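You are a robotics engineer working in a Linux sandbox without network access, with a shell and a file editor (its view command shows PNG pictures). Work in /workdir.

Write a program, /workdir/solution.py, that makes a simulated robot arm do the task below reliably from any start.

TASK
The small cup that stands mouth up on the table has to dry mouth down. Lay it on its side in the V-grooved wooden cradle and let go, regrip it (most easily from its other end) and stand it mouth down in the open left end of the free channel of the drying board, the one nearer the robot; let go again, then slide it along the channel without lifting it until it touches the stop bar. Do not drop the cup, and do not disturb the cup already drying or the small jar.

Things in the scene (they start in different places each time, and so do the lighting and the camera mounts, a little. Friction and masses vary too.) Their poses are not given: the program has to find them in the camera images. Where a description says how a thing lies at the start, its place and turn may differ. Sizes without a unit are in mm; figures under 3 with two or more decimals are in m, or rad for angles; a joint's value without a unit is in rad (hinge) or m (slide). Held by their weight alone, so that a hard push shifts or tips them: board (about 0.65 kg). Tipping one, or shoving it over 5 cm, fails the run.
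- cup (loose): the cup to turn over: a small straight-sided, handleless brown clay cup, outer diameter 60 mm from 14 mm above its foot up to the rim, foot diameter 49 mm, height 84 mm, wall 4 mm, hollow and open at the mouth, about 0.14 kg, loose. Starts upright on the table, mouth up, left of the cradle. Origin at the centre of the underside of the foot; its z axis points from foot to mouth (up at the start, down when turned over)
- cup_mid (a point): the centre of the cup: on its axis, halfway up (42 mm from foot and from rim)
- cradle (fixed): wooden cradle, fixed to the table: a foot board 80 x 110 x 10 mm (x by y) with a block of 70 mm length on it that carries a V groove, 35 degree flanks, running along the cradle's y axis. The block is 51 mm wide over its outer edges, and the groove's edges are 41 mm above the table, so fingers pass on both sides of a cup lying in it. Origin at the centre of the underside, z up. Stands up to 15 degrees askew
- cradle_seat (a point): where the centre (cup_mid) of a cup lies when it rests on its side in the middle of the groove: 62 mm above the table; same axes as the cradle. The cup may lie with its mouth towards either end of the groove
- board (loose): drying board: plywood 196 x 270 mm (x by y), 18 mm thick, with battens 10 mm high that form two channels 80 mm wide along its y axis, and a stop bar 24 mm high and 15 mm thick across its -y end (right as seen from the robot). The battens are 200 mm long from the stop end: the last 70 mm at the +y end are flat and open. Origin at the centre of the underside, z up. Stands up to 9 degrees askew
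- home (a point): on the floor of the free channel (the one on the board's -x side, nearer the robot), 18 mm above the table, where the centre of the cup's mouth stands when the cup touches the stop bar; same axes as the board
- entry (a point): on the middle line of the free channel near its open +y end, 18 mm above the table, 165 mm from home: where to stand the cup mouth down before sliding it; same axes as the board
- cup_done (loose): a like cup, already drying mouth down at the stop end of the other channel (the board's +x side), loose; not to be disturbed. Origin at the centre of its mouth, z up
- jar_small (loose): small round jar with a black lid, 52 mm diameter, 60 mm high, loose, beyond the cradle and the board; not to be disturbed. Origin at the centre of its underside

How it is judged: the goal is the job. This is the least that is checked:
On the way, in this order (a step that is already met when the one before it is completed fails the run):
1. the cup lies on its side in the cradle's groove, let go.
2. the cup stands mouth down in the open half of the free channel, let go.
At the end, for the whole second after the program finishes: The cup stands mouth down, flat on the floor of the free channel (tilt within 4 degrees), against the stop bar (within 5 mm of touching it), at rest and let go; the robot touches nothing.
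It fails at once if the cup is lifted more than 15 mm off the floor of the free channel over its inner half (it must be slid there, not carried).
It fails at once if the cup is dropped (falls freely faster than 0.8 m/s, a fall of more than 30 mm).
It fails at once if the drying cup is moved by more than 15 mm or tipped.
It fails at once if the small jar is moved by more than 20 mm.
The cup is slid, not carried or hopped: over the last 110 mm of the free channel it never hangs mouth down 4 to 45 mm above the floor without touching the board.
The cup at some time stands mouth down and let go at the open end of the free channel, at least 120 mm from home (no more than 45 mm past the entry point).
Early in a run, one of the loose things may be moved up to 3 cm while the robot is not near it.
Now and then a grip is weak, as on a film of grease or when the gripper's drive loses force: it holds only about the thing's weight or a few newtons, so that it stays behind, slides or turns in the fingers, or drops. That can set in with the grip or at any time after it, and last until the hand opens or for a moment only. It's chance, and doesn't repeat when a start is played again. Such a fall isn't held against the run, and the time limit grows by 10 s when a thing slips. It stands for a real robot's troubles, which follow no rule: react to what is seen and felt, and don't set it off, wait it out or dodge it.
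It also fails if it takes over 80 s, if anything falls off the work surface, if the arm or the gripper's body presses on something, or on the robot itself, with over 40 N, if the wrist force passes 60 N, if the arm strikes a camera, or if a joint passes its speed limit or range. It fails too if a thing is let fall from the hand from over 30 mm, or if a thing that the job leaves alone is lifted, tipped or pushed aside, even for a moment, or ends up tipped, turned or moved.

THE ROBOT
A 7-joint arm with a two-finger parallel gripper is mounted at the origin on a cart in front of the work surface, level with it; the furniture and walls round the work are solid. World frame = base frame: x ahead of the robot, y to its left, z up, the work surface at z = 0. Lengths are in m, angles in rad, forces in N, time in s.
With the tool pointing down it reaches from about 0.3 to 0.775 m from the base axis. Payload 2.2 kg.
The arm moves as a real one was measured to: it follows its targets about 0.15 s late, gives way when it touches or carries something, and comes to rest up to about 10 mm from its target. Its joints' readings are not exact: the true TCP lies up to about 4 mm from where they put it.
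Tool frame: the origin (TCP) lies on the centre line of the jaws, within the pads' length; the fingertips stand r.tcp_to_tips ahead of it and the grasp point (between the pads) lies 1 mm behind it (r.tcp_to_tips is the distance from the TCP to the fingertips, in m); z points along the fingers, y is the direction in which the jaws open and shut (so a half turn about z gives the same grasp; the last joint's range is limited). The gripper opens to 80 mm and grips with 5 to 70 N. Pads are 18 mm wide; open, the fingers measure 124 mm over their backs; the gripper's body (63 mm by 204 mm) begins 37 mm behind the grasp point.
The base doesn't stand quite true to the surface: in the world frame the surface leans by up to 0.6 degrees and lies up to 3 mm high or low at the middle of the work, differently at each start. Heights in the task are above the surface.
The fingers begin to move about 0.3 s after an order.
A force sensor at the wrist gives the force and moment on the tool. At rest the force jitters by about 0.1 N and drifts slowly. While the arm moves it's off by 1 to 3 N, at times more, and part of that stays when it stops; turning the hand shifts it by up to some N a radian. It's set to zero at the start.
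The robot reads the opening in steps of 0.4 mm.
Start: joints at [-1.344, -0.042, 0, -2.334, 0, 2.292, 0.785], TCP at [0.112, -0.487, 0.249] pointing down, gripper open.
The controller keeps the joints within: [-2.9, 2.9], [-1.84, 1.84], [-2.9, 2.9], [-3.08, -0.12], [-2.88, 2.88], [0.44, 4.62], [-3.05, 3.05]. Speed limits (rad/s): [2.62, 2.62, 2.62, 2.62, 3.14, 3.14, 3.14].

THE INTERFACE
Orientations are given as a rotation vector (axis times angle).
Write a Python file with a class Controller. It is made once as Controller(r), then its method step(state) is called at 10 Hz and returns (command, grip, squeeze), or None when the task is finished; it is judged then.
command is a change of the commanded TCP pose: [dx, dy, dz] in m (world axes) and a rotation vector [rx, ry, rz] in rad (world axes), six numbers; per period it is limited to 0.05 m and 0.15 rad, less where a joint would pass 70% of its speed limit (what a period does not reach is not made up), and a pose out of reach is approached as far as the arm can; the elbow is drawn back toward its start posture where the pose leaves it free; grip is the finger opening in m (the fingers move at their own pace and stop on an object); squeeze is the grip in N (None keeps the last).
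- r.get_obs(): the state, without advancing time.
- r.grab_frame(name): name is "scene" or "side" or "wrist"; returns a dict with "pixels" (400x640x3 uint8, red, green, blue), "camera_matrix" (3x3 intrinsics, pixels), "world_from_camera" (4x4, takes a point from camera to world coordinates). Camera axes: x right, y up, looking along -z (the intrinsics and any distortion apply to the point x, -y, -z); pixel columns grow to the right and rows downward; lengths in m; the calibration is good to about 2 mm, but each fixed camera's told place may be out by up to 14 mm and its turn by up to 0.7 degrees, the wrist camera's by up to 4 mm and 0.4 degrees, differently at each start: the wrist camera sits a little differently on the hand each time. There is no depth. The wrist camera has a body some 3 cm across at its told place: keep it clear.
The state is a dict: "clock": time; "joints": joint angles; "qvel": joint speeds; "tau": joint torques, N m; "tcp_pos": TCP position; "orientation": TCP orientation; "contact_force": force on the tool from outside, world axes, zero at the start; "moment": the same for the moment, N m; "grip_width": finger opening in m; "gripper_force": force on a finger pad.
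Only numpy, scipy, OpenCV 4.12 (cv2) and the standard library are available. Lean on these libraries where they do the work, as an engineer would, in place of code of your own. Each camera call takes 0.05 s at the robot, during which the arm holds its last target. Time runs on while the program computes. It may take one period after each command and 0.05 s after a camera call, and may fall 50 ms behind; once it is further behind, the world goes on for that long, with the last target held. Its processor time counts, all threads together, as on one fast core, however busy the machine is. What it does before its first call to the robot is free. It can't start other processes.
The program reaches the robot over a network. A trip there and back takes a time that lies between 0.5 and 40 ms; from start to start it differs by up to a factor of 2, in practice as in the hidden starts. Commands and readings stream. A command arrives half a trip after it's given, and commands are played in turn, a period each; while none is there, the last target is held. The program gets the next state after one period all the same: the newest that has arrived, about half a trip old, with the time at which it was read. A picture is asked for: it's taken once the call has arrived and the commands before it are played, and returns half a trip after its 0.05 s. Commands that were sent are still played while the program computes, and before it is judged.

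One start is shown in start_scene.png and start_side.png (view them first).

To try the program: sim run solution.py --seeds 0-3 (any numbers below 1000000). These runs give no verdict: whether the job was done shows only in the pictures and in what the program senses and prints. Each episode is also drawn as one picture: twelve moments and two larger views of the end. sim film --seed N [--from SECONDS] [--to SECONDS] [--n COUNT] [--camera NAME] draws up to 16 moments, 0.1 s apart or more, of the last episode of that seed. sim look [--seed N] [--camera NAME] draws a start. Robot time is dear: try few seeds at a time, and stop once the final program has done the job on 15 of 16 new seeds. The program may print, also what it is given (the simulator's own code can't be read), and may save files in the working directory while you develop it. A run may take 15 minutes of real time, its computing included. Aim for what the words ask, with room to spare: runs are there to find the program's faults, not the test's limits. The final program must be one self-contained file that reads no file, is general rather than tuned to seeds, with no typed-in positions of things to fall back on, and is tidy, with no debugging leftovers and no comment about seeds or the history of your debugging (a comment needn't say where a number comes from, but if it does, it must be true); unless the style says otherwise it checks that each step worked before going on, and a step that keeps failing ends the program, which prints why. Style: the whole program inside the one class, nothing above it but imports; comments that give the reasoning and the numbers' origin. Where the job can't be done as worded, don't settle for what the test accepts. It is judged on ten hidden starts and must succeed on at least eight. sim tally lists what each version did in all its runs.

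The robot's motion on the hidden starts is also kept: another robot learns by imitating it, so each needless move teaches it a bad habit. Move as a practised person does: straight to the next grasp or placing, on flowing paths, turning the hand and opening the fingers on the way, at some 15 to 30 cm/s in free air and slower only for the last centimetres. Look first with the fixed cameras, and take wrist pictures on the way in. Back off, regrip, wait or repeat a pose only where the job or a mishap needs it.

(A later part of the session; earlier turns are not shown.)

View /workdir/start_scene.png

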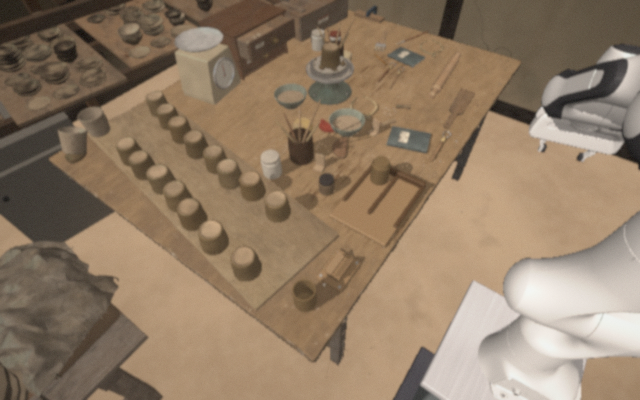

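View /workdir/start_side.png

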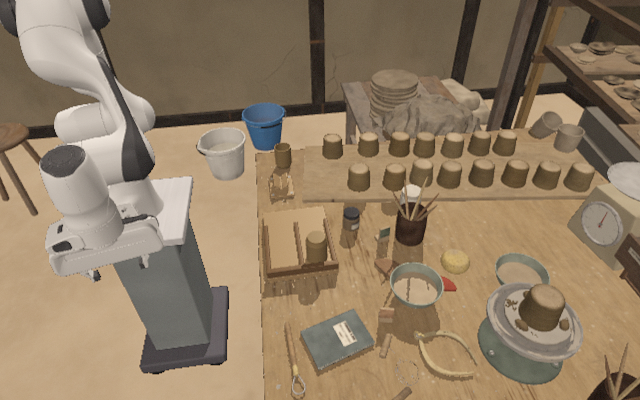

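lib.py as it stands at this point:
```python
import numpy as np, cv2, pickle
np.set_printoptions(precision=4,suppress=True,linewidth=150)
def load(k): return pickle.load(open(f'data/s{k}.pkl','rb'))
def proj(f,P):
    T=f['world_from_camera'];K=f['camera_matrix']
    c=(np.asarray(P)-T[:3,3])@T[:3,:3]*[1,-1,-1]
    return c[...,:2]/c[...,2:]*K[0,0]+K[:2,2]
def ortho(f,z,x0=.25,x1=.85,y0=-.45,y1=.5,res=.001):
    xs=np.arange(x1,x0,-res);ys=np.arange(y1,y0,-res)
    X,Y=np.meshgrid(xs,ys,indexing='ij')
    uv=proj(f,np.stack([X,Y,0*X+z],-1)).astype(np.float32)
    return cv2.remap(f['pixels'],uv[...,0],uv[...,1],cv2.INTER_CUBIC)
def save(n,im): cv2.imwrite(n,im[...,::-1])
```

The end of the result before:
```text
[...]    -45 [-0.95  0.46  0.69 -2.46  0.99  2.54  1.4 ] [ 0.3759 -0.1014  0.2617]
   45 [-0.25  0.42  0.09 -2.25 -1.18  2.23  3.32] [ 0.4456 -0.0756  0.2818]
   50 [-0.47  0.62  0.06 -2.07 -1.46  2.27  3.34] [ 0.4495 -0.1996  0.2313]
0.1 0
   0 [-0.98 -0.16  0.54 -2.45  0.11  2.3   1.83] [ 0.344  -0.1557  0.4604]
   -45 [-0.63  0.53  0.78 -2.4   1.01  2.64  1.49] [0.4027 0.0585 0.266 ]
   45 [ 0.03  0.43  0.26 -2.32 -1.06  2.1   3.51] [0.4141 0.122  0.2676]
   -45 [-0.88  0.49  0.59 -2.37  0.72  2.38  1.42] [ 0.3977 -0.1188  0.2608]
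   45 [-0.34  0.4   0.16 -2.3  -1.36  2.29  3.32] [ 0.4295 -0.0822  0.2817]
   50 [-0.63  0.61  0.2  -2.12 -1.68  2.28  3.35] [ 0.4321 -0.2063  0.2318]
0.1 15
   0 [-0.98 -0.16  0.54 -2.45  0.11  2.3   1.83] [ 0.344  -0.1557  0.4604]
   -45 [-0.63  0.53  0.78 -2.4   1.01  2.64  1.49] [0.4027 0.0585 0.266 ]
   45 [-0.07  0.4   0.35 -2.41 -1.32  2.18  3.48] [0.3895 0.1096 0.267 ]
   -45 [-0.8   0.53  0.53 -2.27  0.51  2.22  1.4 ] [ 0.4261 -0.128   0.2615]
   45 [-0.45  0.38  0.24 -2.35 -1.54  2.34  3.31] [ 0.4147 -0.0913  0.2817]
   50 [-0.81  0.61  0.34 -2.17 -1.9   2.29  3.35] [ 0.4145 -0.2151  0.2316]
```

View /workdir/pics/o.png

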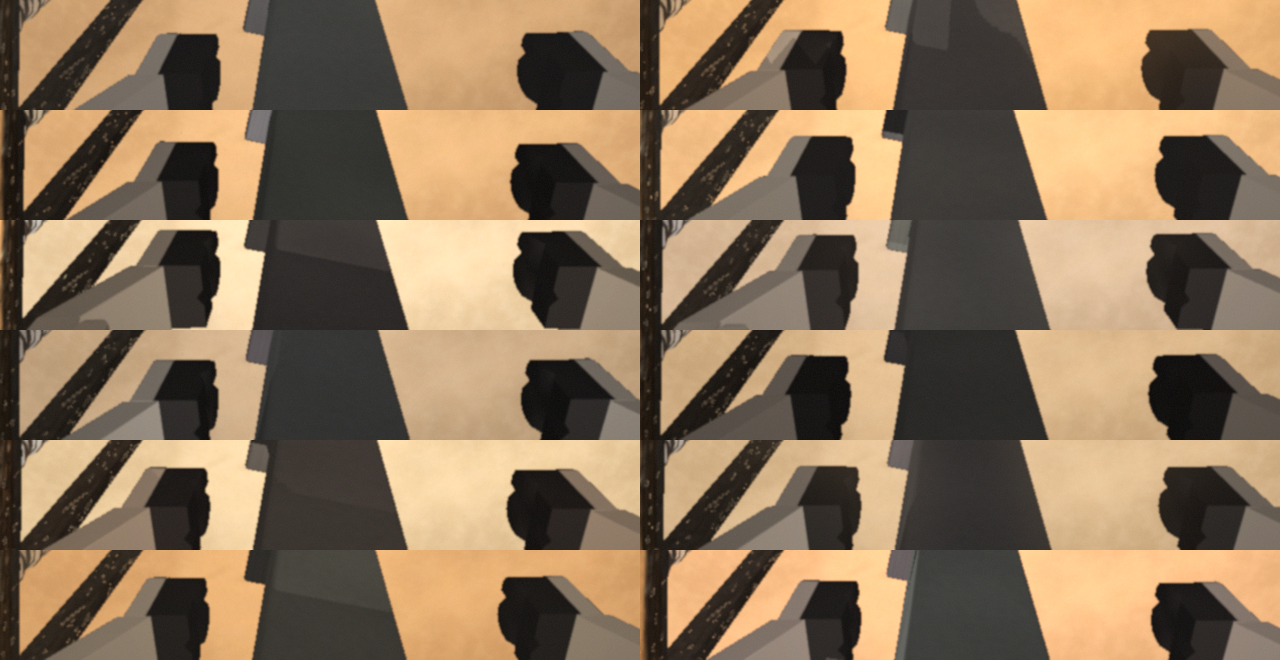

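```bash
cd /workdir; cat > fly.py <<'E'
import numpy as np, pickle, os
from scipy.spatial.transform import Rotation as Ro
from scipy.interpolate import BPoly
def hand(yaw,lean): return Ro.from_euler('ZX',[yaw,-lean])*Ro.from_matrix([[0,1,0],[1,0,0],[0,0,-1]])
class Controller:
    def __init__(s, r):
        s.r=r; s.log=[]; s.fr=[]; s.g=s.run()
    def step(s,st):
        s.st=st
        return next(s.g,None)
    def move(s,pts,T,every=0):
        B=BPoly(np.array([s.ref]+pts)[:,None,:],[0,1]);n=int(T*10)
        for i in range(1,n+1):
            t=i/n;x=B(t*t*(3-2*t));R=hand(*x[3:])
            c=np.r_[x[:3]-s.ref[:3],(R*s.R.inv()).as_rotvec()];s.R=R;s.ref=x
            s.log.append((s.st,x))
            yield c,.08,20
            if every and i%every==0 and i>10: s.fr.append((s.r.grab_frame('wrist'),s.r.get_obs()))
    def run(s):
        s.R=Ro.from_rotvec(s.st['orientation']);m=s.R.as_matrix()
        s.ref=np.r_[s.st['tcp_pos'],np.arctan2(m[1,0],m[0,0])-np.pi/2,0]
        yield from s.move([[.40,-.42,.27,-1.4,-.2],[.46,-.2,.24,0,-.6],[.46,.07,.17,0,-.7]],4,3)
        yield from s.move([s.ref],1.2,12)
        yield from s.move([[.45,.03,.15,0,.3]],2,10)
        yield from s.move([s.ref],1.2,12)
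        yield from s.move([[.45,.03,.14,0,.3]],1)
        yield from s.move([[.46,.02,.14,0,.3]],1)
        yield from s.move([s.ref],.6)
        k=len([f for f in os.listdir('/workdir/data') if f.startswith('f')])
        pickle.dump((s.log,s.fr),open(f'/workdir/data/f{k}.pkl','wb'))
E
sim run fly.py --seeds 2; sim run fly.py --seeds 10; sim run fly.py --seeds 11; python3 -c "
from lib import *
from fly import *
L,F=pickle.load(open('data/f0.pkl','rb'))
for st,x in L: print('%.2f'%st['clock'],x.round(3),((st['tcp_pos']-x[:3])*1e3).round(1),(Ro.from_rotvec(st['orientation'])*hand(*x[3:]).inv()).as_rotvec(degrees=True).round(1),st['contact_force'].round(1))
print(L[50][0]['joints'],len(F))
for f,o in F:
  R=Ro.from_rotvec(o['orientation']);print(o['clock'],R.inv().apply(f['world_from_camera'][:3,3]-o['tcp_pos']))
for k in range(3):
  L,F=pickle.load(open(f'data/f{k}.pkl','rb'))
  save(f'pics/w{k}.png',np.vstack([np.hstack([F[i*3+j+1][0]['pixels'] for j in range(3)]) for i in range(4)]))
"
```

View /workdir/pics/w0.png

View /workdir/pics/w1.png

```text
seed 2: ran (13.14 s)
  peaks (forces smoothed over 0.04 s; joint_speed as a share of its limit): {'wrist_N': 1.82, 'joint_speed': 0.42}
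seed 2 drawn, picture: /workdir/pics/film_13_2.png
1 run
seed 10: ran (13.13 s)
  peaks (forces smoothed over 0.04 s; joint_speed as a share of its limit): {'wrist_N': 1.87, 'joint_speed': 0.42}
seed 10 drawn, picture: /workdir/pics/film_14_10.png
1 run
seed 11: ran (13.07 s)
  peaks (forces smoothed over 0.04 s; joint_speed as a share of its limit): {'wrist_N': 1.67, 'joint_speed': 0.42}
seed 11 drawn, picture: /workdir/pics/film_15_11.png
1 run
0.00 [ 0.114 -0.486  0.248 -2.906 -0.001] [-1.6 -0.4 -0.1] [ 0.2  0.  -0.5] [0. 0. 0.]
0.09 [ 0.118 -0.485  0.249 -2.882 -0.004] [-6.2 -1.5 -0.5] [ 0.4  0.1 -1.9] [ 0.   0.3 -0. ]
0.19 [ 0.126 -0.483  0.249 -2.842 -0.01 ] [-13.6  -3.3  -1. ] [ 0.7  0.2 -4.2] [ 0.1  0.  -0.1]
0.29 [ 0.136 -0.48   0.25  -2.788 -0.017] [-21.7  -5.4  -1.7] [ 1.1  0.3 -7. ] [-0.8 -0.1 -0. ]
0.39 [ 0.148 -0.477  0.251 -2.72  -0.027] [-28.   -7.5  -2.5] [ 1.6  0.6 -9.6] [-0.6 -0.2 -0.9]
0.49 [ 0.162 -0.472  0.252 -2.64  -0.039] [-32.9  -9.5  -3.4] [  2.2   0.9 -11.9] [-0.2 -0.9 -0.6]
0.59 [ 0.178 -0.467  0.253 -2.549 -0.052] [-37.1 -11.9  -4.2] [  2.7   1.5 -14.1] [-0.2  0.1  0.5]
0.69 [ 0.195 -0.461  0.253 -2.447 -0.068] [-40.7 -15.4  -4.6] [  3.   2. -16.] [ 0.4  0.6 -0.3]
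0.79 [ 0.213 -0.453  0.254 -2.337 -0.086] [-43.7 -19.2  -5. ] [  3.2   2.7 -17.7] [-0.5 -0.9  1.4]
0.89 [ 0.231 -0.444  0.255 -2.218 -0.106] [-45.6 -22.6  -5.2] [  3.2   3.3 -19.3] [ 1.3 -1.6  1.3]
0.99 [ 0.25  -0.434  0.255 -2.093 -0.129] [-46.6 -25.8  -4.8] [  3.2   3.9 -20.7] [0.4 1.2 1.3]
1.09 [ 0.268 -0.423  0.255 -1.962 -0.153] [-47.  -28.9  -4.1] [  3.1   4.4 -21.8] [ 0.8 -0.7  0.5]
1.19 [ 0.287 -0.41   0.255 -1.828 -0.178] [-46.8 -32.1  -3.4] [  2.9   4.9 -22.8] [-1.6 -1.4  1. ]
1.36 [ 0.305 -0.396  0.255 -1.69  -0.205] [-36.5 -29.2  -2.6] [  2.3   4.8 -19.9] [ 0.3  0.6 -2. ]
1.46 [ 0.322 -0.38   0.254 -1.552 -0.234] [-44.2 -37.8  -1.7] [  1.9   5.7 -22.6] [ 0.1  0.7 -2. ]
1.56 [ 0.339 -0.364  0.253 -1.414 -0.264] [-45.9 -43.7  -0.9] [  1.6   6.2 -23.7] [-0.8  1.7 -0.7]
1.73 [ 0.354 -0.346  0.251 -1.277 -0.294] [-32.3 -37.6  -0.4] [  1.    5.6 -20.1] [ 1.6  0.5 -0.9]
1.82 [ 0.369 -0.326  0.249 -1.143 -0.325] [-37.  -47.5   1. ] [  0.1   6.3 -22.3] [ 0.4  0.5 -1. ]
1.93 [ 0.382 -0.306  0.246 -1.014 -0.356] [-37.5 -54.9   2.2] [ -1.    6.2 -23. ] [-3.3 -0.7  0.8]
2.09 [ 0.394 -0.284  0.244 -0.889 -0.387] [-25.6 -47.8   2.3] [ -2.1   4.7 -19.1] [ 1.6  2.  -0.1]
2.19 [ 0.405 -0.262  0.24  -0.771 -0.418] [-28.9 -57.6   4.4] [ -3.2   5.  -20.7] [-0.7  1.4  0.2]
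2.29 [ 0.415 -0.239  0.237 -0.661 -0.448] [-29.6 -62.5   6.5] [ -3.7   4.9 -20.6] [ 0.7  0.4 -1.2]
2.45 [ 0.423 -0.216  0.233 -0.558 -0.477] [-21.5 -51.9   8.2] [ -3.7   3.8 -16.6] [-0.3  1.6 -0.1]
2.55 [ 0.43  -0.192  0.229 -0.464 -0.505] [-23.1 -60.5  10.4] [ -4.5   3.7 -17.2] [-2.  -0.5  1.5]
2.65 [ 0.437 -0.168  0.224 -0.38  -0.531] [-23.4 -64.4  11.3] [ -4.8   3.4 -16.5] [-1.1  0.5 -0.8]
2.82 [ 0.442 -0.144  0.219 -0.305 -0.555] [-16.5 -51.3   8.6] [ -4.3   2.6 -12.4] [-1.5  1.2 -1.8]
2.92 [ 0.446 -0.12   0.215 -0.239 -0.578] [-17.  -60.8  10.6] [ -4.9   2.3 -12.6] [-1.9  0.7  0.3]
3.02 [ 0.45  -0.097  0.21  -0.183 -0.598] [-16.5 -64.5  12.2] [ -4.7   2.  -11.7] [-0.8 -0.9  0.1]
3.17 [ 0.453 -0.074  0.205 -0.136 -0.617] [-11.1 -50.9   9.9] [-4.1  1.6 -8.3] [0.1 1.2 0. ]
3.27 [ 0.455 -0.053  0.2   -0.098 -0.633] [-10.6 -57.4  11.2] [-4.4  1.4 -7.9] [-1. -0. -1.]
3.38 [ 0.457 -0.032  0.195 -0.067 -0.647] [ -9.8 -59.5  12.5] [-4.   1.2 -6.9] [-2.  -0.8  1.9]
3.54 [ 0.458 -0.013  0.191 -0.044 -0.66 ] [ -6.  -44.    9.9] [-3.1  1.1 -4.2] [ 1.5  2.9 -0. ]
3.64 [ 0.459  0.005  0.186 -0.027 -0.67 ] [ -5.5 -49.3  11.3] [-3.1  1.  -3.8] [-1.2 -1.5  1.2]
3.74 [ 0.459  0.021  0.182 -0.015 -0.679] [ -4.7 -49.8  12.3] [-2.7  0.9 -3. ] [-0.6 -1.6  0.1]
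3.91 [ 0.46   0.035  0.179 -0.008 -0.685] [ -4.7 -32.8  10.1] [-1.5  1.3 -1.1] [-0.9  3.   1. ]
4.01 [ 0.46   0.047  0.176 -0.003 -0.691] [ -4.8 -34.6  11.4] [-1.2  1.4 -0.6] [ 0.4  0.9 -0.3]
4.11 [ 0.46   0.057  0.173 -0.001 -0.695] [ -4.8 -32.8  11.7] [-0.7  1.4 -0.2] [-1.4 -0.3  0.4]
4.28 [ 0.46   0.064  0.172 -0.    -0.698] [ -4.6 -19.2   8.1] [-0.3  1.4  0.5] [-0.5  1.7  0.2]
4.38 [ 0.46   0.069  0.17  -0.    -0.699] [ -4.3 -17.2   7.3] [-0.3  1.4  0.6] [-1.9  0.2  0.3]
4.47 [ 0.46  0.07  0.17  0.   -0.7 ] [ -4.1 -12.8   6.3] [-0.   1.3  0.6] [-1.9  1.   0.9]
4.64 [ 0.46  0.07  0.17  0.   -0.7 ] [-4.1 -4.   4. ] [0.1 1.3 0.6] [-0.8  0.6  0.7]
4.74 [ 0.46  0.07  0.17  0.   -0.7 ] [-3.9 -2.2  3.5] [0.1 1.2 0.6] [-0.8  0.2  0.2]
4.84 [ 0.46  0.07  0.17  0.   -0.7 ] [-3.6 -1.8  3.5] [0.1 1.2 0.6] [-0.7  0.7  0.1]
4.94 [ 0.46  0.07  0.17  0.   -0.7 ] [-3.5 -1.8  3.5] [0.1 1.2 0.5] [-0.8  0.2  0.3]
5.04 [ 0.46  0.07  0.17  0.   -0.7 ] [-3.5 -2.   3.4] [0.1 1.2 0.5] [-1.2  0.2 -0.1]
5.14 [ 0.46  0.07  0.17  0.   -0.7 ] [-3.5 -2.1  3.3] [0.1 1.2 0.5] [-0.8  0.2  0.5]
5.24 [ 0.46  0.07  0.17  0.   -0.7 ] [-3.5 -2.1  3.2] [0.1 1.2 0.5] [-0.9  0.3 -0. ]
5.34 [ 0.46  0.07  0.17  0.   -0.7 ] [-3.5 -2.   3.1] [0.1 1.2 0.5] [-1.   0.2  0.3]
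5.44 [ 0.46  0.07  0.17  0.   -0.7 ] [-3.5 -2.   3. ] [0.1 1.2 0.5] [-0.9  0.4  0.4]
5.54 [ 0.46  0.07  0.17  0.   -0.7 ] [-3.4 -2.   3. ] [0.1 1.1 0.5] [-1.3  0.2  0.2]
5.64 [ 0.46  0.07  0.17  0.   -0.7 ] [-3.4 -2.1  2.9] [0.1 1.1 0.5] [-0.8  0.4  0.4]
5.74 [ 0.46  0.07  0.17  0.   -0.7 ] [-3.4 -2.1  2.8] [0.1 1.1 0.5] [-0.9  0.4  0.3]
5.84 [ 0.46   0.07   0.17   0.    -0.693] [-3.3 -1.8  2.9] [0.5 1.1 0.4] [-0.8  0.3  0.4]
6.00 [ 0.46   0.069  0.169  0.    -0.672] [-3.1 -1.   3.2] [1.6 1.1 0.4] [-0.8  0.3  0.2]
6.10 [ 0.459  0.068  0.169  0.    -0.639] [-2.8  0.4  3.8] [3.5 1.1 0.4] [-1.   0.4  0.3]
6.20 [ 0.459  0.066  0.168  0.    -0.596] [-1.5  2.   4.4] [5.7 1.  0.4] [-0.5  0.5  0. ]
6.30 [ 0.458  0.064  0.167  0.    -0.544] [0.4 4.  4.5] [8.1 0.5 0.3] [-0.2  0.   0. ]
6.40 [ 0.458  0.061  0.166  0.    -0.484] [1.9 5.8 3.4] [10.1  0.2  0.4] [-1.7 -0.2 -0.2]
6.50 [ 0.457  0.059  0.164  0.    -0.418] [3.2 7.1 1.7] [11.6  0.3  0.6] [-0.8 -0.3  0.1]
6.60 [ 0.456  0.056  0.163  0.    -0.348] [4.3 8.2 0.4] [12.6  0.5  0.7] [-1.3 -1.  -0.4]
6.70 [ 0.456  0.053  0.161  0.    -0.275] [4.9 9.2 0.1] [13.4  0.7  0.8] [-0.2  0.9 -0.7]
6.80 [ 0.455  0.05   0.16   0.    -0.2  ] [4.9 9.8 0.4] [13.8  0.9  0.8] [ 0.7  1.1 -0. ]
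6.90 [ 0.454  0.047  0.159  0.    -0.125] [ 4.5 10.1  0.8] [13.9  1.1  0.8] [-1.1  0.2  1. ]
7.00 [ 0.454  0.044  0.157  0.    -0.052] [ 4. 10.  1.] [13.8  1.3  0.8] [0.2 0.4 0.2]
7.10 [0.453 0.041 0.156 0.    0.018] [3.4 9.8 0.9] [13.4  1.5  0.8] [-0.7  0.8  0.9]
7.20 [0.452 0.039 0.154 0.    0.084] [2.8 9.4 0.6] [12.7  1.7  0.7] [-0.3  0.1  0.5]
7.30 [0.452 0.036 0.153 0.    0.144] [2.2 8.8 0.3] [11.9  1.8  0.6] [-0.3  0.4  1. ]
7.40 [0.451 0.034 0.152 0.    0.196] [1.6 8.  0.3] [10.7  1.7  0.6] [-1.2  0.5 -0.2]
7.50 [0.451 0.032 0.151 0.    0.239] [1.6 7.2 0.5] [9.5 1.3 0.5] [-0.3  0.6 -0. ]
7.60 [0.45  0.031 0.151 0.    0.272] [1.6 6.7 0.7] [8.2 0.6 0.6] [-0.5  0.5  0.7]
7.70 [0.45  0.03  0.15  0.    0.293] [0.8 5.8 0.6] [6.7 0.1 0.6] [-0.8  1.2 -0.3]
7.80 [0.45 0.03 0.15 0.   0.3 ] [-0.6  4.3  0.4] [ 4.9 -0.1  0.5] [-1.5  0.6  0.4]
7.90 [0.45 0.03 0.15 0.   0.3 ] [-1.9  2.7  0.1] [ 3.2 -0.2  0.5] [-2.1  0.1 -0.1]
8.07 [0.45 0.03 0.15 0.   0.3 ] [-2.9  1.2 -0.1] [ 1.9 -0.4  0.4] [-1.2  1.1  0.3]
8.17 [0.45 0.03 0.15 0.   0.3 ] [-2.8  0.7  0. ] [ 1.8 -0.4  0.3] [-0.8  0.3  0. ]
8.27 [0.45 0.03 0.15 0.   0.3 ] [-2.6  0.3  0.2] [ 1.7 -0.4  0.3] [-1.1  0.9 -0.1]
8.37 [0.45 0.03 0.15 0.   0.3 ] [-2.5  0.1  0.2] [ 1.7 -0.4  0.3] [-1.   0.8  0. ]
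8.47 [0.45 0.03 0.15 0.   0.3 ] [-2.6  0.2  0.2] [ 1.7 -0.4  0.3] [-0.7  0.6 -0. ]
8.57 [0.45 0.03 0.15 0.   0.3 ] [-2.6  0.2  0.2] [ 1.7 -0.4  0.3] [-0.8  0.6 -0. ]
8.67 [0.45 0.03 0.15 0.   0.3 ] [-2.6  0.2  0.2] [ 1.7 -0.4  0.3] [-0.9  0.5 -0. ]
8.77 [0.45 0.03 0.15 0.   0.3 ] [-2.6  0.2  0.2] [ 1.7 -0.4  0.3] [-1.   0.5 -0.3]
8.87 [0.45 0.03 0.15 0.   0.3 ] [-2.6  0.2  0.2] [ 1.6 -0.4  0.3] [-0.8  0.7  0.1]
8.97 [0.45 0.03 0.15 0.   0.3 ] [-2.6  0.1  0.2] [ 1.6 -0.4  0.3] [-0.9  0.6 -0.2]
9.07 [0.45 0.03 0.15 0.   0.3 ] [-2.6  0.1  0.2] [ 1.6 -0.4  0.3] [-0.8  0.3 -0.1]
9.17 [0.45 0.03 0.15 0.   0.3 ] [-2.5  0.1  0.5] [ 1.6 -0.4  0.3] [-0.9  0.6 -0.1]
9.32 [0.45  0.03  0.149 0.    0.3  ] [-2.5  0.1  1.2] [ 1.6 -0.4  0.3] [-0.6  0.4 -0.2]
9.43 [0.45  0.03  0.148 0.    0.3  ] [-2.5  0.1  2.3] [ 1.6 -0.4  0.3] [-0.9  0.6 -0. ]
9.53 [0.45  0.03  0.146 0.    0.3  ] [-2.5  0.   3.7] [ 1.6 -0.4  0.3] [-1.   0.4 -0.1]
9.62 [0.45  0.03  0.145 0.    0.3  ] [-2.7 -0.   4.9] [ 1.6 -0.4  0.3] [-1.1  0.2  0.3]
9.72 [0.45  0.03  0.144 0.    0.3  ] [-3.  -0.1  5.5] [ 1.5 -0.3  0.3] [-0.7  0.1 -0.2]
9.82 [0.45  0.03  0.142 0.    0.3  ] [-3.6 -0.2  5.4] [ 1.5 -0.2  0.2] [-0.6  0.2 -0.3]
9.93 [0.45  0.03  0.141 0.    0.3  ] [-4.1 -0.4  5. ] [ 1.4 -0.   0.2] [-1.2  0.1 -0.1]
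10.03 [0.45 0.03 0.14 0.   0.3 ] [-4.6 -0.6  4.4] [1.3 0.1 0.1] [-1.1  1.2  0.3]
10.12 [0.45 0.03 0.14 0.   0.3 ] [-4.8 -0.7  3.6] [1.2 0.2 0.1] [-0.8  0.2  0. ]
10.22 [0.45 0.03 0.14 0.   0.3 ] [-5.2 -0.6  2.7] [1.2 0.3 0.1] [-0.8  0.4 -0.3]
10.32 [0.451 0.029 0.14  0.    0.3  ] [-5.9  0.1  2.1] [1.1 0.3 0.1] [-0.7  0.3 -0.5]
10.43 [0.452 0.028 0.14  0.    0.3  ] [-6.9  1.2  1.9] [1.1 0.4 0.1] [-1.1  0.6 -0.1]
10.53 [0.454 0.026 0.14  0.    0.3  ] [-7.8  2.1  2.1] [1.1 0.3 0. ] [-1.   0.8 -0.4]
10.62 [0.455 0.025 0.14  0.    0.3  ] [-8.5  2.7  2.3] [ 1.1  0.3 -0.1] [-0.9  0.8 -0.2]
10.72 [0.456 0.024 0.14  0.    0.3  ] [-8.9  2.9  2.5] [ 1.1  0.2 -0.2] [-0.7  1.2 -0.2]
10.82 [0.458 0.022 0.14  0.    0.3  ] [-9.   2.8  2.5] [ 1.   0.1 -0.4] [-1.   0.4  0. ]
10.93 [0.459 0.021 0.14  0.    0.3  ] [-8.6  2.5  2.5] [ 1.   0.1 -0.6] [-0.8  0.3  0.5]
11.03 [0.46 0.02 0.14 0.   0.3 ] [-7.9  1.9  2.4] [ 1.   0.1 -0.7] [-1.   0.6  0.4]
11.12 [0.46 0.02 0.14 0.   0.3 ] [-6.9  0.9  2.3] [ 1.   0.  -0.8] [-1.   0.7  0.3]
11.22 [0.46 0.02 0.14 0.   0.3 ] [-5.9  0.   2.2] [ 1. -0. -1.] [-0.6  0.4  0.1]
11.32 [0.46 0.02 0.14 0.   0.3 ] [-5.2 -0.5  2. ] [ 0.9 -0.  -1. ] [-1.2  0.5 -0.1]
11.43 [0.46 0.02 0.14 0.   0.3 ] [-4.9 -0.6  1.9] [ 0.9 -0.  -1. ] [-1.1  0.5  0.1]
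11.53 [0.46 0.02 0.14 0.   0.3 ] [-4.9 -0.5  1.9] [ 0.9 -0.  -1. ] [-1.1  0.6 -0.1]
11.62 [0.46 0.02 0.14 0.   0.3 ] [-4.9 -0.4  1.9] [ 0.9 -0.  -1. ] [-0.6  0.7 -0.1]
11.72 [0.46 0.02 0.14 0.   0.3 ] [-4.9 -0.4  1.9] [ 0.9 -0.  -1. ] [-0.9  0.5  0.2]
[-0.3124  0.0877  0.2561 -2.4457  0.9032  2.2198 -1.5227] 13
1.2583 [ 0.0657 -0.0015 -0.0843]
1.625 [ 0.063  -0.0023 -0.0857]
1.9917 [ 0.062  -0.0047 -0.0871]
2.35 [ 0.0622 -0.008  -0.0875]
2.7167 [ 0.0608 -0.0098 -0.0908]
3.075 [ 0.0622 -0.0129 -0.0905]
3.4417 [ 0.0619 -0.0145 -0.0919]
3.8083 [ 0.063  -0.0147 -0.0914]
4.175 [ 0.0651 -0.0148 -0.09  ]
4.5417 [ 0.0672 -0.0147 -0.0872]
5.9 [ 0.0689 -0.0147 -0.0847]
7.9667 [ 0.0686 -0.0143 -0.0856]
9.225 [ 0.0689 -0.0147 -0.0847]
```

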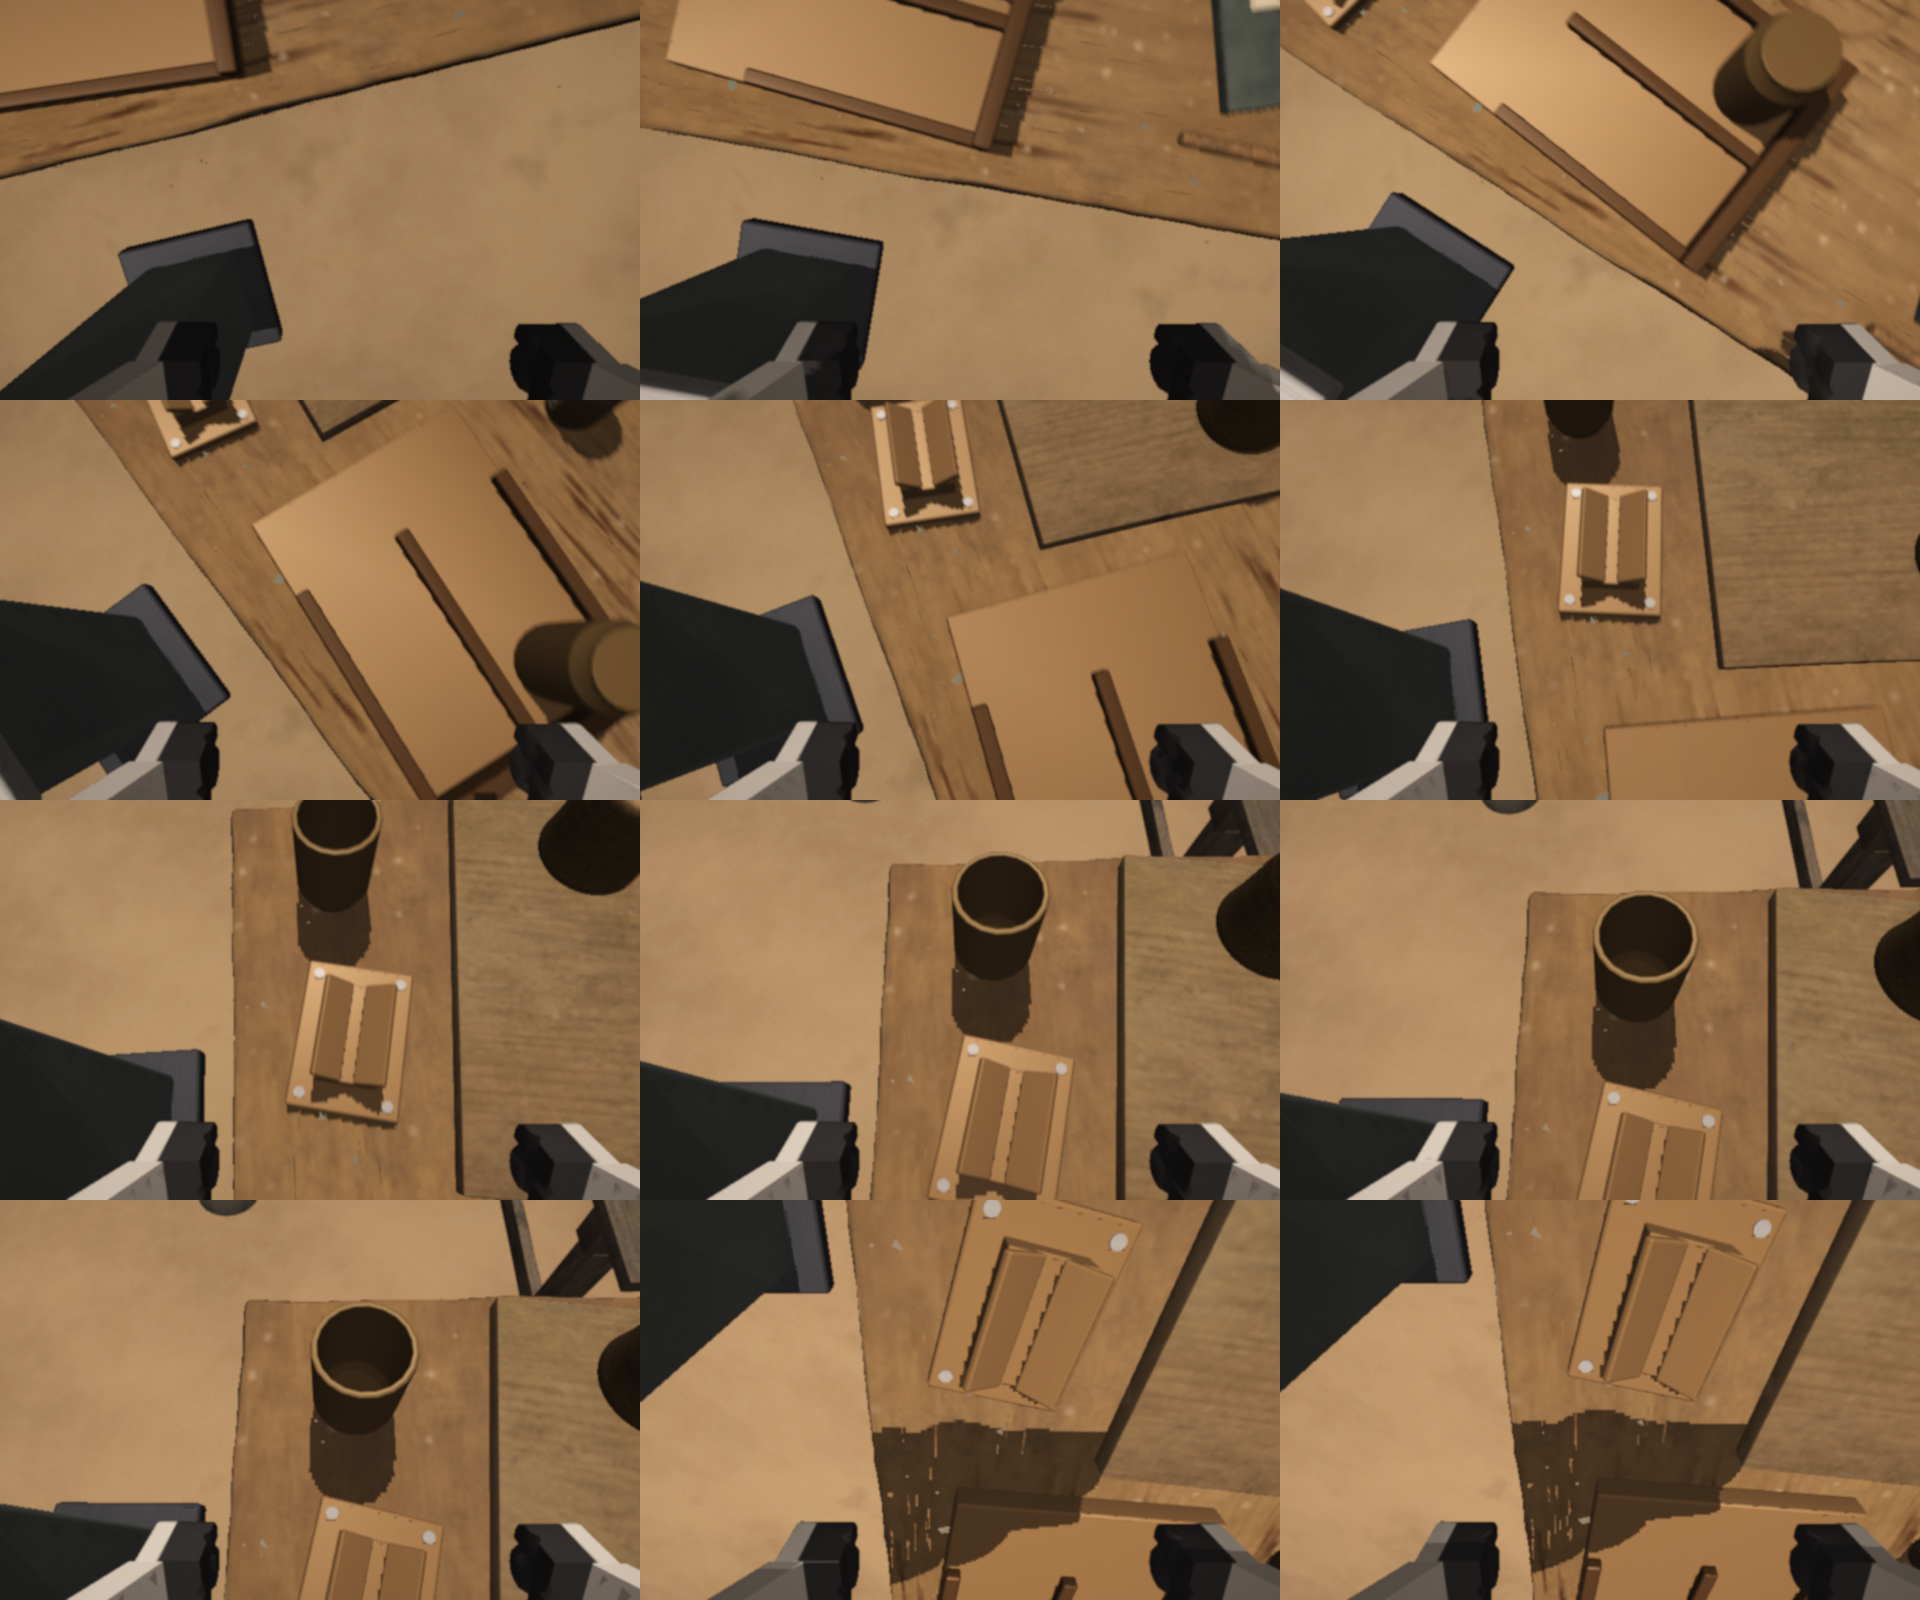

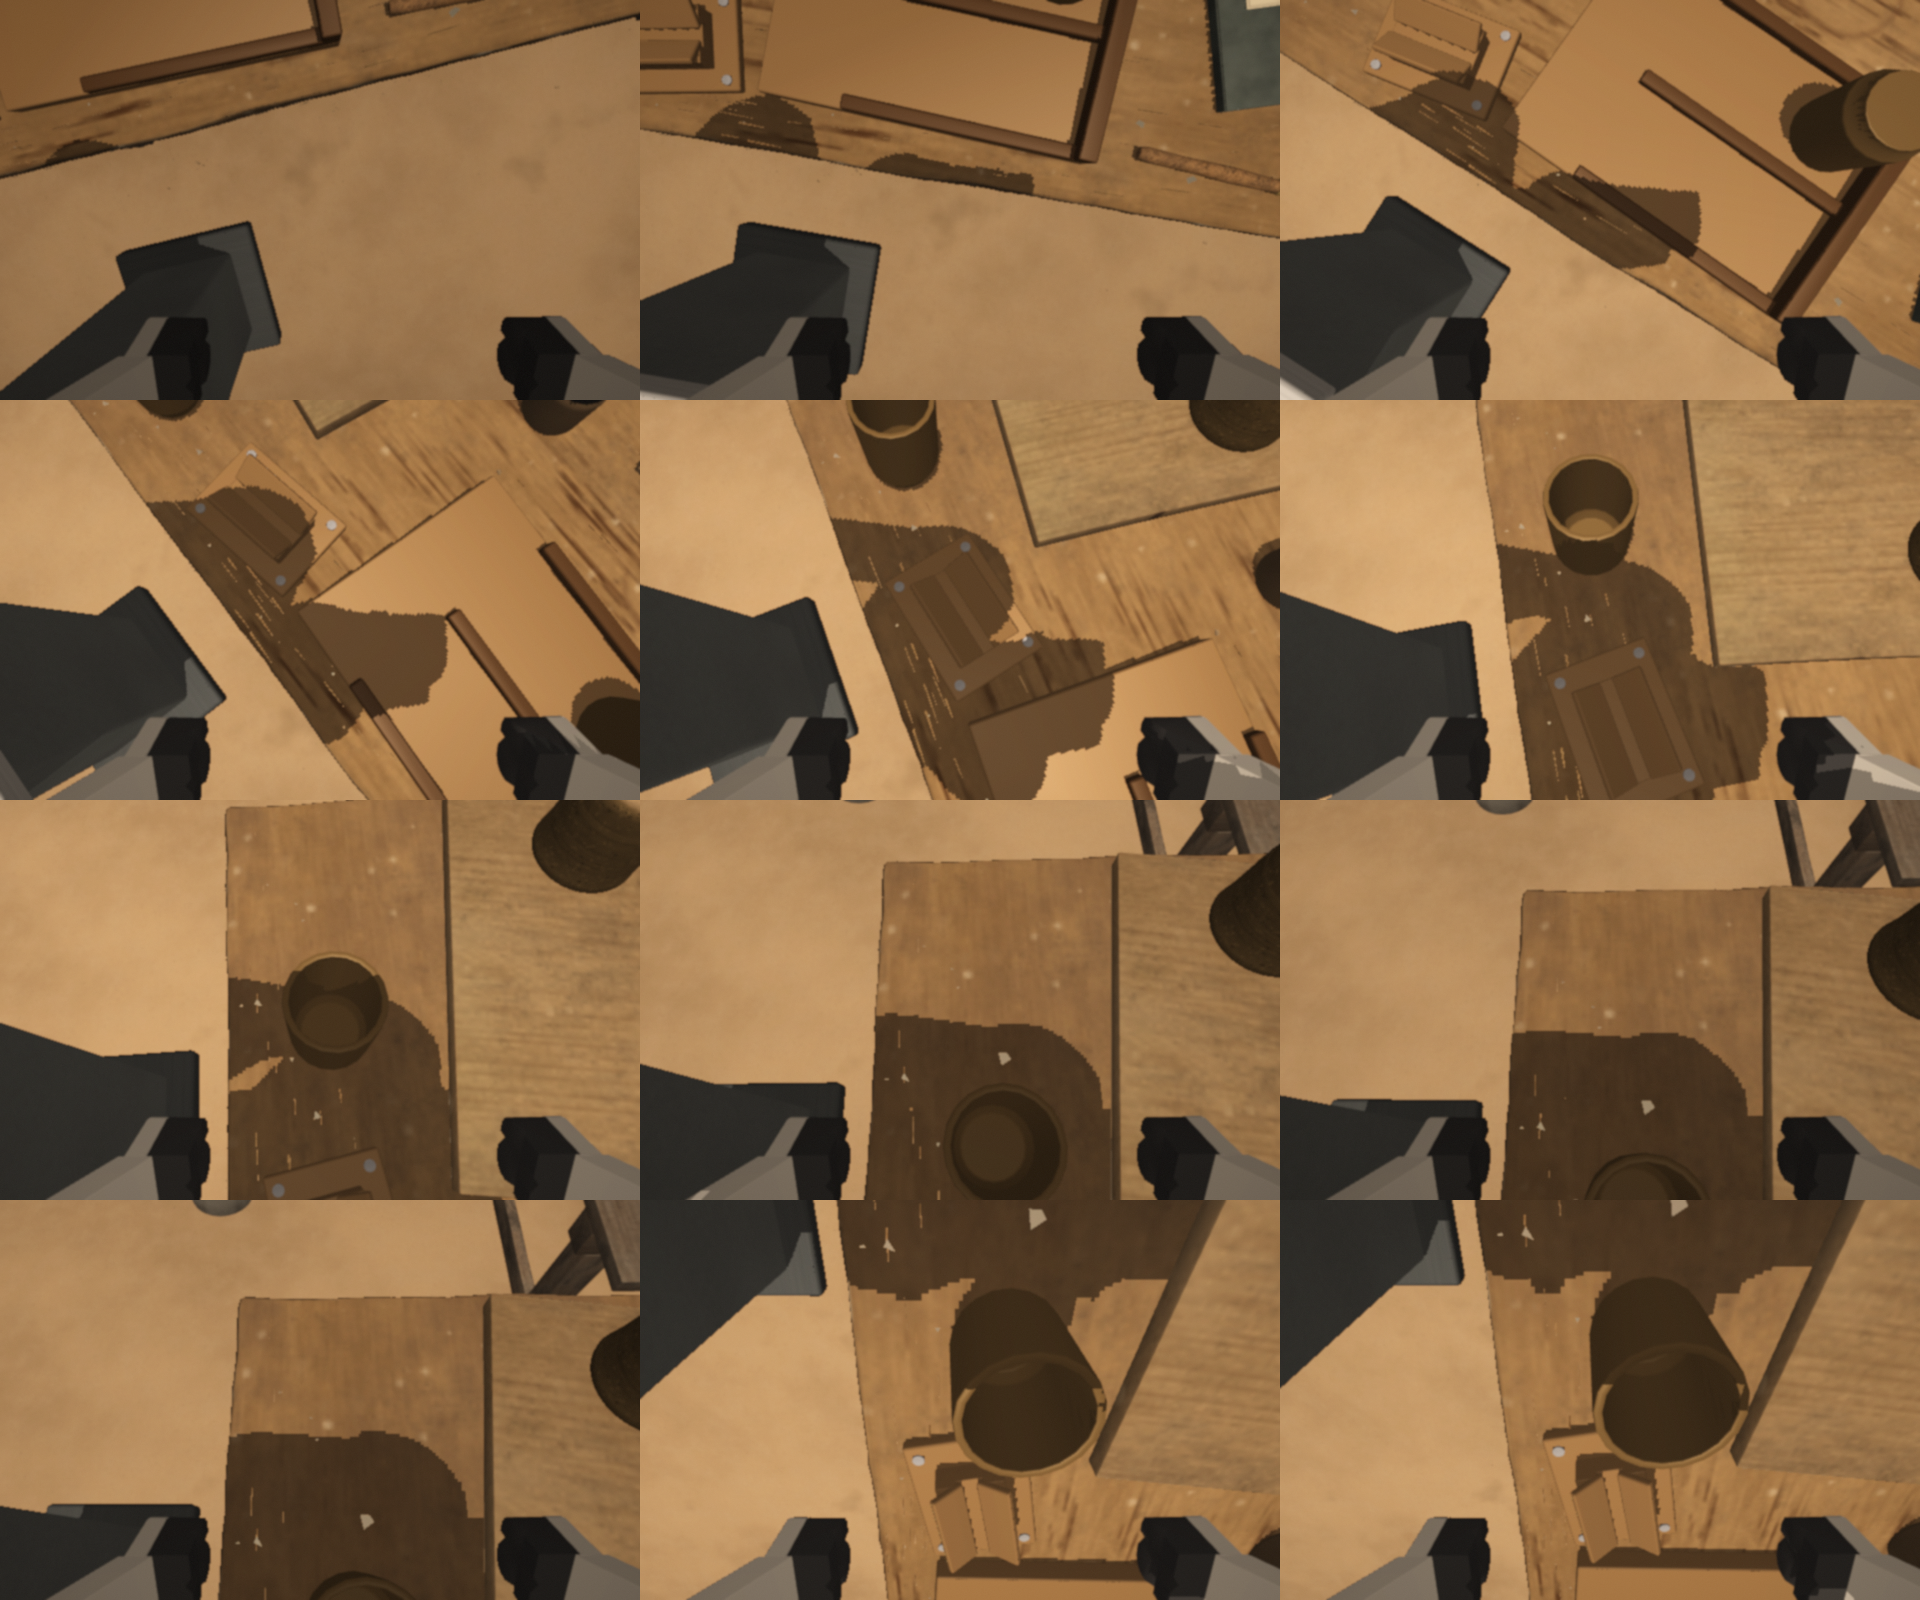

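```bash
cd /workdir; python3 -c "
from lib import *
ims=[]
for k,i in ((0,8),(1,7),(1,11),(2,4)):
  L,F=pickle.load(open(f'data/f{k}.pkl','rb'));ims.append(F[i][0]['pixels'])
ims+=[cv2.resize(load(11)['scene']['pixels'][120:320,160:480],None,fx=2,fy=2),cv2.resize(load(10)['side']['pixels'][100:300,160:480],None,fx=2,fy=2)]
rows=[]
for im in ims:
  l=np.log(cv2.GaussianBlur(im.astype('f4'),(0,0),1)+1)
  a=l[...,1]-l[...,0];b=l[...,2]-l[...,0];c=a-.42*b
  f=lambda a,s:np.repeat(np.clip(128+(a-np.median(a))*s,0,255).astype('u1')[...,None],3,2)
  rows.append(np.hstack([im,f(c,1000),f(b,250)]))
save('pics/o.png',cv2.resize(np.vstack(rows),None,fx=.8,fy=.8,interpolation=cv2.INTER_AREA))
L,F=pickle.load(open('data/f0.pkl','rb'));im=F[8][0]['pixels'];print(im[160,360],im[210,360],im[150,280],im[300,350],im[130,360])
"
```

View /workdir/pics/o.png

```text
[38 27 16] [57 40 26] [145 105  66] [133  95  58] [159 123  78]
```

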